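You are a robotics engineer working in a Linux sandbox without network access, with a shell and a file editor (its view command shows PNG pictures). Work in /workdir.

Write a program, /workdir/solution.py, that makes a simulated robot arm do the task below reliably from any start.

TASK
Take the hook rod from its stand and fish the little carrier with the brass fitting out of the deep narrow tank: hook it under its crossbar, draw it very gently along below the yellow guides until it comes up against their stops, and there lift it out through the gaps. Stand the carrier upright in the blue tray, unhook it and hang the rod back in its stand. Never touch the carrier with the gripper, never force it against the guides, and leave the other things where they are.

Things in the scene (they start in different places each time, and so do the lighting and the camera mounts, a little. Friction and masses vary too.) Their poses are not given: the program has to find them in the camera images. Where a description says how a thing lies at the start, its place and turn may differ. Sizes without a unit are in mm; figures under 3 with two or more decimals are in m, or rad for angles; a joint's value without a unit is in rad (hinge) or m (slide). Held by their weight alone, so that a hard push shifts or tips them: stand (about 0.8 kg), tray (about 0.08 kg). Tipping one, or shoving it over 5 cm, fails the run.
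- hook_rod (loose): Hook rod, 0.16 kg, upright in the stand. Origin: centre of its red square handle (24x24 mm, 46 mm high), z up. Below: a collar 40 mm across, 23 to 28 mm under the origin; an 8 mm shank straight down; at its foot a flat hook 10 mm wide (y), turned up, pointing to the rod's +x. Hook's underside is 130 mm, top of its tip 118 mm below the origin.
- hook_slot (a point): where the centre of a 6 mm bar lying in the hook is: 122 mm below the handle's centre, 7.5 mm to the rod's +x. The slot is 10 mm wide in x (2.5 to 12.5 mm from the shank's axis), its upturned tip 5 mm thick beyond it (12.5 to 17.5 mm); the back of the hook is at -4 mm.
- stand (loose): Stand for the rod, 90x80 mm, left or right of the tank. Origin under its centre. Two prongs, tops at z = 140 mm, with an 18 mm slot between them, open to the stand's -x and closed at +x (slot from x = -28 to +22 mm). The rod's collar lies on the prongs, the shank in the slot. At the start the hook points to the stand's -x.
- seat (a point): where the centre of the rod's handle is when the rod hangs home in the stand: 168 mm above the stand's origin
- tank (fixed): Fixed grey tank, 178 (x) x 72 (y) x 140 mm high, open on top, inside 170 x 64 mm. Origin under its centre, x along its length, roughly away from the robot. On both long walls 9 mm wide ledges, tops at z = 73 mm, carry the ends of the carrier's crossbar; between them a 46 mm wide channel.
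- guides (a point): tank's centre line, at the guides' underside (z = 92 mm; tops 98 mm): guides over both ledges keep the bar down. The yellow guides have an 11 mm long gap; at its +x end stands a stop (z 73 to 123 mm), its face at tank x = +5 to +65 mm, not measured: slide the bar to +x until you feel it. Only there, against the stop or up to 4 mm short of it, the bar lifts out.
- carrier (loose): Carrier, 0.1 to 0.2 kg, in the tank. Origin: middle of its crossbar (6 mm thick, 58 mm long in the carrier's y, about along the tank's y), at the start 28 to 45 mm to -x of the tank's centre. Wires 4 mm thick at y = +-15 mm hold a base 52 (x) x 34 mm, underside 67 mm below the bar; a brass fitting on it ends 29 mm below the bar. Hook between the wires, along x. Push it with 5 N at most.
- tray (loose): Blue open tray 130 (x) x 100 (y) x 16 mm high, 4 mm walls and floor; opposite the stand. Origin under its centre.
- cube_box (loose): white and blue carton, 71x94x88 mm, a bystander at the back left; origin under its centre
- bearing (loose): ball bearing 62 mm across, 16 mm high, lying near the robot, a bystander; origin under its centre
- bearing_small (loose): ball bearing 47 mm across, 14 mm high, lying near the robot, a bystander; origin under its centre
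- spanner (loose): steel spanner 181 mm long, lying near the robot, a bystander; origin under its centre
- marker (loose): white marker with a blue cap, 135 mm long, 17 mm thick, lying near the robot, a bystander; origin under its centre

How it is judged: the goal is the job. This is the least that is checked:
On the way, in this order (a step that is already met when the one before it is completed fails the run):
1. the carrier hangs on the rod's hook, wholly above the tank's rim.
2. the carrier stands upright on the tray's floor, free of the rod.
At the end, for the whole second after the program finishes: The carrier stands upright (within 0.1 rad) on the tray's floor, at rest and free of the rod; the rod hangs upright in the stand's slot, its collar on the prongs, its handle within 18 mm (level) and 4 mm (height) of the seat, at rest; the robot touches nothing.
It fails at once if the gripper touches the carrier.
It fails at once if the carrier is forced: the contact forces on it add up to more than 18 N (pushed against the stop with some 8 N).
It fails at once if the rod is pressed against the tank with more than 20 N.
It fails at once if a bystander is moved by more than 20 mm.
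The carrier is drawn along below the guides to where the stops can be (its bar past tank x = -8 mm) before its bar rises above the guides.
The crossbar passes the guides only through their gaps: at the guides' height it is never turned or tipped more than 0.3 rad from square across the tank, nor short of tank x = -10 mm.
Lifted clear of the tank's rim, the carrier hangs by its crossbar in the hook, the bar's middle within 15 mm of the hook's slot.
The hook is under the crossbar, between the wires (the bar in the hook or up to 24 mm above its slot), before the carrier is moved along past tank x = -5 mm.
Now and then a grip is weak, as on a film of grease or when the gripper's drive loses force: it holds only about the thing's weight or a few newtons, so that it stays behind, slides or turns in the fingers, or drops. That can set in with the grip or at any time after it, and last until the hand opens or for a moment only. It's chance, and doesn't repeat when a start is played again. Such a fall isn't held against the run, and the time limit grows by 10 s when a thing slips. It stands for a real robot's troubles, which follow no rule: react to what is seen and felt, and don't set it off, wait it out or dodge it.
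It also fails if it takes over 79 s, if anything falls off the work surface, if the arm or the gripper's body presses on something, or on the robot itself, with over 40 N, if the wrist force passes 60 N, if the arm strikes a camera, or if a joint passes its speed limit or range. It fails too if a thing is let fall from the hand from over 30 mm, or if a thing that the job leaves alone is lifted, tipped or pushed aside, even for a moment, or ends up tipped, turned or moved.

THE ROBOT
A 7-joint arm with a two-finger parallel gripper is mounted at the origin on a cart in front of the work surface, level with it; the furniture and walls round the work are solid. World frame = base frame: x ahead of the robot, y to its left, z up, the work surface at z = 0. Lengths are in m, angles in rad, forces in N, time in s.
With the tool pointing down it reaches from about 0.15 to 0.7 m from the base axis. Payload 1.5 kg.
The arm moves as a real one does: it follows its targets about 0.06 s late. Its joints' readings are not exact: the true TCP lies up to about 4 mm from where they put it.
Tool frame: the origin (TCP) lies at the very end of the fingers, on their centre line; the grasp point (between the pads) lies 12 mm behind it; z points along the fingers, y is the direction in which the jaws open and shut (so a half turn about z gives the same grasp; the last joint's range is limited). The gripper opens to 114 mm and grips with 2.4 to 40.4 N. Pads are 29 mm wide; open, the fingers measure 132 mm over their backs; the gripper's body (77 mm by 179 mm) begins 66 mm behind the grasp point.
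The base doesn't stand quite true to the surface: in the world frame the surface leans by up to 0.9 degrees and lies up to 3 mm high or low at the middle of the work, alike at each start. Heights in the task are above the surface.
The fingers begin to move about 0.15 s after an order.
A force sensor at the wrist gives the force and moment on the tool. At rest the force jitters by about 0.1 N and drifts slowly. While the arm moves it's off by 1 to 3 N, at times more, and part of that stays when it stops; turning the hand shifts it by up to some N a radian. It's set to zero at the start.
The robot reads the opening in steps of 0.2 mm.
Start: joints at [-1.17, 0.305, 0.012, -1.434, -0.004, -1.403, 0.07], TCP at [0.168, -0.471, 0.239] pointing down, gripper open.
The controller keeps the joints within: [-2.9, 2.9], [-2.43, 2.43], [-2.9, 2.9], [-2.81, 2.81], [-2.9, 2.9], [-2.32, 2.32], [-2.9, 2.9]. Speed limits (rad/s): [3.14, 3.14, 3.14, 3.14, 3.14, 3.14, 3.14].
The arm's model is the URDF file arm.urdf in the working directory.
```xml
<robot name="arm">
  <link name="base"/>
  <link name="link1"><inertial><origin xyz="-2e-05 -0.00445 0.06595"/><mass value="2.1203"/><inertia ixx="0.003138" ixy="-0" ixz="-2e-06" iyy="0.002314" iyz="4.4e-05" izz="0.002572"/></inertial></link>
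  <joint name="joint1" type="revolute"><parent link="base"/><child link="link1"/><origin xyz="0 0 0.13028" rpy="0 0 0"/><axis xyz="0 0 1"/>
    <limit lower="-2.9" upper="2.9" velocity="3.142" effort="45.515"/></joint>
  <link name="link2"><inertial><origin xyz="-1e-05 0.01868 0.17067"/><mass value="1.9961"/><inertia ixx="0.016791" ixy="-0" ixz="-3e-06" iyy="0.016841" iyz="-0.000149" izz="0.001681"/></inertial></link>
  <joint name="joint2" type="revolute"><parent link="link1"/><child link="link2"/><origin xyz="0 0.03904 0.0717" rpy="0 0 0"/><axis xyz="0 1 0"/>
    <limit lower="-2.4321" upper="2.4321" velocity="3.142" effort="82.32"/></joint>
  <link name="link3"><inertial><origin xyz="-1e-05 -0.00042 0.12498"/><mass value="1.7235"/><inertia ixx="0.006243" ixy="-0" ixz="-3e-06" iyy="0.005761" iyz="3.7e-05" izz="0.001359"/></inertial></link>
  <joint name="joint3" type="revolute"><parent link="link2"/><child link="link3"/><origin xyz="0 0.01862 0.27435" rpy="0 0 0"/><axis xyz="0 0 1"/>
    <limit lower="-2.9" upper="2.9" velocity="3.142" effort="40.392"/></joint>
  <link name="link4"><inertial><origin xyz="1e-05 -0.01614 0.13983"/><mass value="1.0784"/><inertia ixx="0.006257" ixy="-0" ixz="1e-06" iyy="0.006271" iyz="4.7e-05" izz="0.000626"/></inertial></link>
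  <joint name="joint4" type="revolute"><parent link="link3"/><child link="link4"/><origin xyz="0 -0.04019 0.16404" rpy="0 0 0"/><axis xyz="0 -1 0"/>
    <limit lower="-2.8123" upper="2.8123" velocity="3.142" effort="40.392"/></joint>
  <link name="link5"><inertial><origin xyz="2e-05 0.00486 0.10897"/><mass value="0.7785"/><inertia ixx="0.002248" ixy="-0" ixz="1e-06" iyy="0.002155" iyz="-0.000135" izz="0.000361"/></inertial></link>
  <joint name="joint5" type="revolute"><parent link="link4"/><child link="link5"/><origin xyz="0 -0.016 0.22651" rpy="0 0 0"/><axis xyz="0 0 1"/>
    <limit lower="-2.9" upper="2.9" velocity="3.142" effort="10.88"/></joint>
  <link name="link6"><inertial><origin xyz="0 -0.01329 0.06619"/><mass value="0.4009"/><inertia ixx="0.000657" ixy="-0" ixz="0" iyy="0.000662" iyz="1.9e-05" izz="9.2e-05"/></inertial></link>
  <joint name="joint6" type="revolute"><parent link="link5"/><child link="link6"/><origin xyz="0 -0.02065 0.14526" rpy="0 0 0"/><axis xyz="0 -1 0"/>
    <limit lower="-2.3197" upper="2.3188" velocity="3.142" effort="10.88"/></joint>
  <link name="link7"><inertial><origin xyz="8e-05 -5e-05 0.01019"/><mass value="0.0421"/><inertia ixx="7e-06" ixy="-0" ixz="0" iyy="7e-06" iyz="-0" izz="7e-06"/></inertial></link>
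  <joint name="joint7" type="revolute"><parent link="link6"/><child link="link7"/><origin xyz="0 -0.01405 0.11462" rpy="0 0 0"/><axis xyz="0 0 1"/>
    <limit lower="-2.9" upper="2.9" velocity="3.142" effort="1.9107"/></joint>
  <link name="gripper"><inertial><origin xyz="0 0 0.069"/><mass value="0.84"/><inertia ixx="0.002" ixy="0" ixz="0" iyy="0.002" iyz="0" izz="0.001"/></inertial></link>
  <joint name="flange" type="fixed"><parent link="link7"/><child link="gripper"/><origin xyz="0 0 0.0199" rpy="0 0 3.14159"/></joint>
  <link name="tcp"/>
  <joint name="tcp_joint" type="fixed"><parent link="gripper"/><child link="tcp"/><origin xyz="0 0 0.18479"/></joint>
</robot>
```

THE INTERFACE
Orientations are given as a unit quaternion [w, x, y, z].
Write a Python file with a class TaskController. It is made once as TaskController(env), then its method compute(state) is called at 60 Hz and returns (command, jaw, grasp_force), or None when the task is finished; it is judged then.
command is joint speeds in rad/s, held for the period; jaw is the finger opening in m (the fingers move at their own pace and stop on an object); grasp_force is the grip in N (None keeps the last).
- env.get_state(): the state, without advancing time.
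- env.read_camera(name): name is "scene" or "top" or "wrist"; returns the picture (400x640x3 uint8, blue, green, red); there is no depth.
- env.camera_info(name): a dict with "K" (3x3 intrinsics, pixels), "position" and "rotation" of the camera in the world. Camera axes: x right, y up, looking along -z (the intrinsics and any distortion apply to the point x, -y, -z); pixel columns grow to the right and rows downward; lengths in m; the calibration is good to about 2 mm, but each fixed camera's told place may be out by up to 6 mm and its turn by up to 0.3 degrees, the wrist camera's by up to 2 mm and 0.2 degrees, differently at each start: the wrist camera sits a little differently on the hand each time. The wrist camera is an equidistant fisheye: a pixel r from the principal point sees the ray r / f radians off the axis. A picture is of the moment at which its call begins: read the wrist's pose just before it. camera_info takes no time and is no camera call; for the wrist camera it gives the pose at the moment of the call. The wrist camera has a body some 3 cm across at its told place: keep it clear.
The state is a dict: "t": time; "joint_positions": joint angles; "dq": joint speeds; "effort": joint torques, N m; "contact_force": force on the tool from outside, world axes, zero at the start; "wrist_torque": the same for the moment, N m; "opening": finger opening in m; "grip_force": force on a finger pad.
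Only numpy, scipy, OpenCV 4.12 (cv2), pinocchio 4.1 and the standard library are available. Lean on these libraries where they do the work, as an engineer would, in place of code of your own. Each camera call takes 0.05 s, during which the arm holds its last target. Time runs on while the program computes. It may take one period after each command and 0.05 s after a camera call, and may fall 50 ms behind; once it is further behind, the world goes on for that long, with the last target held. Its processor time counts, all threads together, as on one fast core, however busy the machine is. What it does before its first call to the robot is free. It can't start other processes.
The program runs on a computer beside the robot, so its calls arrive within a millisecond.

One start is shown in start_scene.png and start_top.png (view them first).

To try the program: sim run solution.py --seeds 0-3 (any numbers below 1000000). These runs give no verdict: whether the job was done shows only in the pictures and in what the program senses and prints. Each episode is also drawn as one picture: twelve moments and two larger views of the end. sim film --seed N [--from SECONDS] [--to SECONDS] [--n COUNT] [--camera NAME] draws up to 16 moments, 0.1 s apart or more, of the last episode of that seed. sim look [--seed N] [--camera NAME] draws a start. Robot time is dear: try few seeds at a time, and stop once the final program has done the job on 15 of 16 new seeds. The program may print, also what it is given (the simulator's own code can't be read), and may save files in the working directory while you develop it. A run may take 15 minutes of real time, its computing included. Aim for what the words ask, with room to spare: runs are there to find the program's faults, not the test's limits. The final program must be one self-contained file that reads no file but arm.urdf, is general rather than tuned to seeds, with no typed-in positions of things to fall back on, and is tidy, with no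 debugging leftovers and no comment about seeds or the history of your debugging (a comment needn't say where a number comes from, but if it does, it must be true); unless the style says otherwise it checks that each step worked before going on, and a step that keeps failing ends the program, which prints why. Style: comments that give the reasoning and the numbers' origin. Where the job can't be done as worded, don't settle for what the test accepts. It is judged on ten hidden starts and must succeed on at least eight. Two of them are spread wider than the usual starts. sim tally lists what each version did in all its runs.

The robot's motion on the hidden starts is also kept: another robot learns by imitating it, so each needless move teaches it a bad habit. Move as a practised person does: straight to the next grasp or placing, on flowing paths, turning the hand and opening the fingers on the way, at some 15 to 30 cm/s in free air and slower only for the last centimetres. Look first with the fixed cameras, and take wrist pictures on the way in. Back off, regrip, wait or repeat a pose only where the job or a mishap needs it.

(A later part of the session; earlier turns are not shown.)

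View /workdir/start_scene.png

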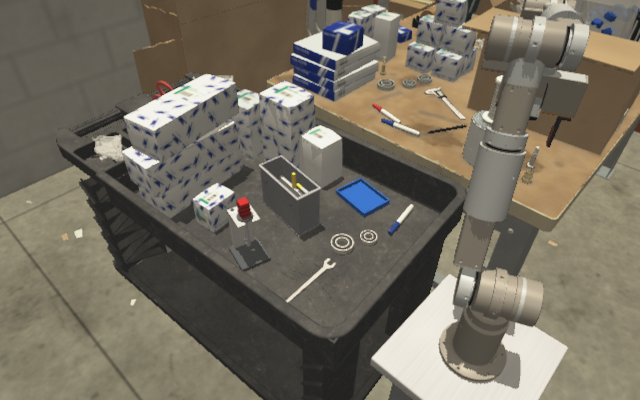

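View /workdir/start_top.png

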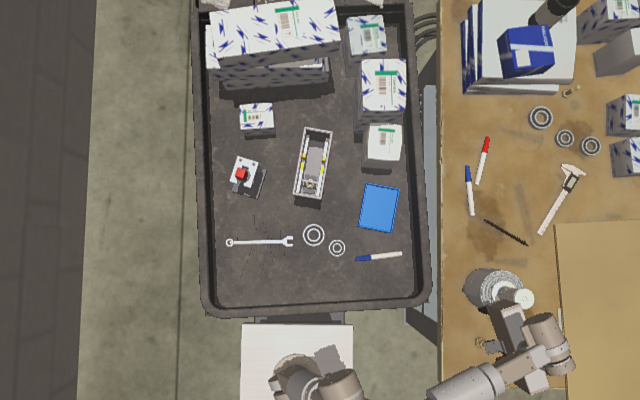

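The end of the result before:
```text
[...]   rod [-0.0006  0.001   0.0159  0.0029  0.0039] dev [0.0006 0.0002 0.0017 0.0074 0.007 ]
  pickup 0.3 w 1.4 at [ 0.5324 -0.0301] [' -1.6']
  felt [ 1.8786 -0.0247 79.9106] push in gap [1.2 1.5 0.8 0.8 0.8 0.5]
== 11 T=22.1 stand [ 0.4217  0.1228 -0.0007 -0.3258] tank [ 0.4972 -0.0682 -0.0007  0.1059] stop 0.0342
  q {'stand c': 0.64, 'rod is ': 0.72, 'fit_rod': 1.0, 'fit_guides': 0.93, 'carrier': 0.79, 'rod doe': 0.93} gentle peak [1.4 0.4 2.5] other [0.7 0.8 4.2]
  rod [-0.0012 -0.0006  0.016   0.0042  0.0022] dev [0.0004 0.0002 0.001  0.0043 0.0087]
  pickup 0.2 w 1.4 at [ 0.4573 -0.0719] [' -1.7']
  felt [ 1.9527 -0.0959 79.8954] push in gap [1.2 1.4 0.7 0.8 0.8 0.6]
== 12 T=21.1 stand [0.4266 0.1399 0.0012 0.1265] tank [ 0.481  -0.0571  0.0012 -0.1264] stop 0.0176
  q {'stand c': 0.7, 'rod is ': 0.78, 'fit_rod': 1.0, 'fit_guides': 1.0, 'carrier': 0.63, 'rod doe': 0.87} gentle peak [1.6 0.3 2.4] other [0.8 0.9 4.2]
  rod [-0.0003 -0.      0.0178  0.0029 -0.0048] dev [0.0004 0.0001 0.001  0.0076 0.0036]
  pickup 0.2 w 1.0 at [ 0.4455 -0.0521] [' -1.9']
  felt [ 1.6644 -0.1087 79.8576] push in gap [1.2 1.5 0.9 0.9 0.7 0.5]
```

```bash
cd /workdir; python3 show.py s9 q; sim tally; sim film --seed 9 --from 0 --to 1.6 --n 8 --camera top
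```

View /workdir/pics/film_25_9.png

View /workdir/w.png

View /workdir/t.png

```text
version 1, probe.py: 8 runs, on seeds 0-7; peak wrist force 0 N, highest fall 0 mm, largest shift of a thing to be left alone 0 mm
version 2, ex1.py: 1 runs, on seeds 3; peak wrist force 2 N, highest fall 0 mm, largest shift of a thing to be left alone 0 mm
version 3, ex2.py: 1 runs, on seeds 3; peak wrist force 3 N, highest fall 0 mm, largest shift of a thing to be left alone 0 mm
version 4, dev.py: 1 runs, on seeds 3; peak wrist force 34 N, highest fall 2 mm, largest shift of a thing to be left alone 0 mm
version 5, dev.py: 4 runs, on seeds 3-6; peak wrist force 5 N, highest fall 2 mm, largest shift of a thing to be left alone 0 mm
version 6, dev.py: 4 runs, on seeds 4-7; peak wrist force 6 N, highest fall 3 mm, largest shift of a thing to be left alone 0 mm
version 7, dev.py: 6 runs, on seeds 7-12; peak wrist force 5 N, highest fall 2 mm, largest shift of a thing to be left alone 0 mm
The program as it stands hasn't run.
picture: /workdir/pics/part_0_9.png
```

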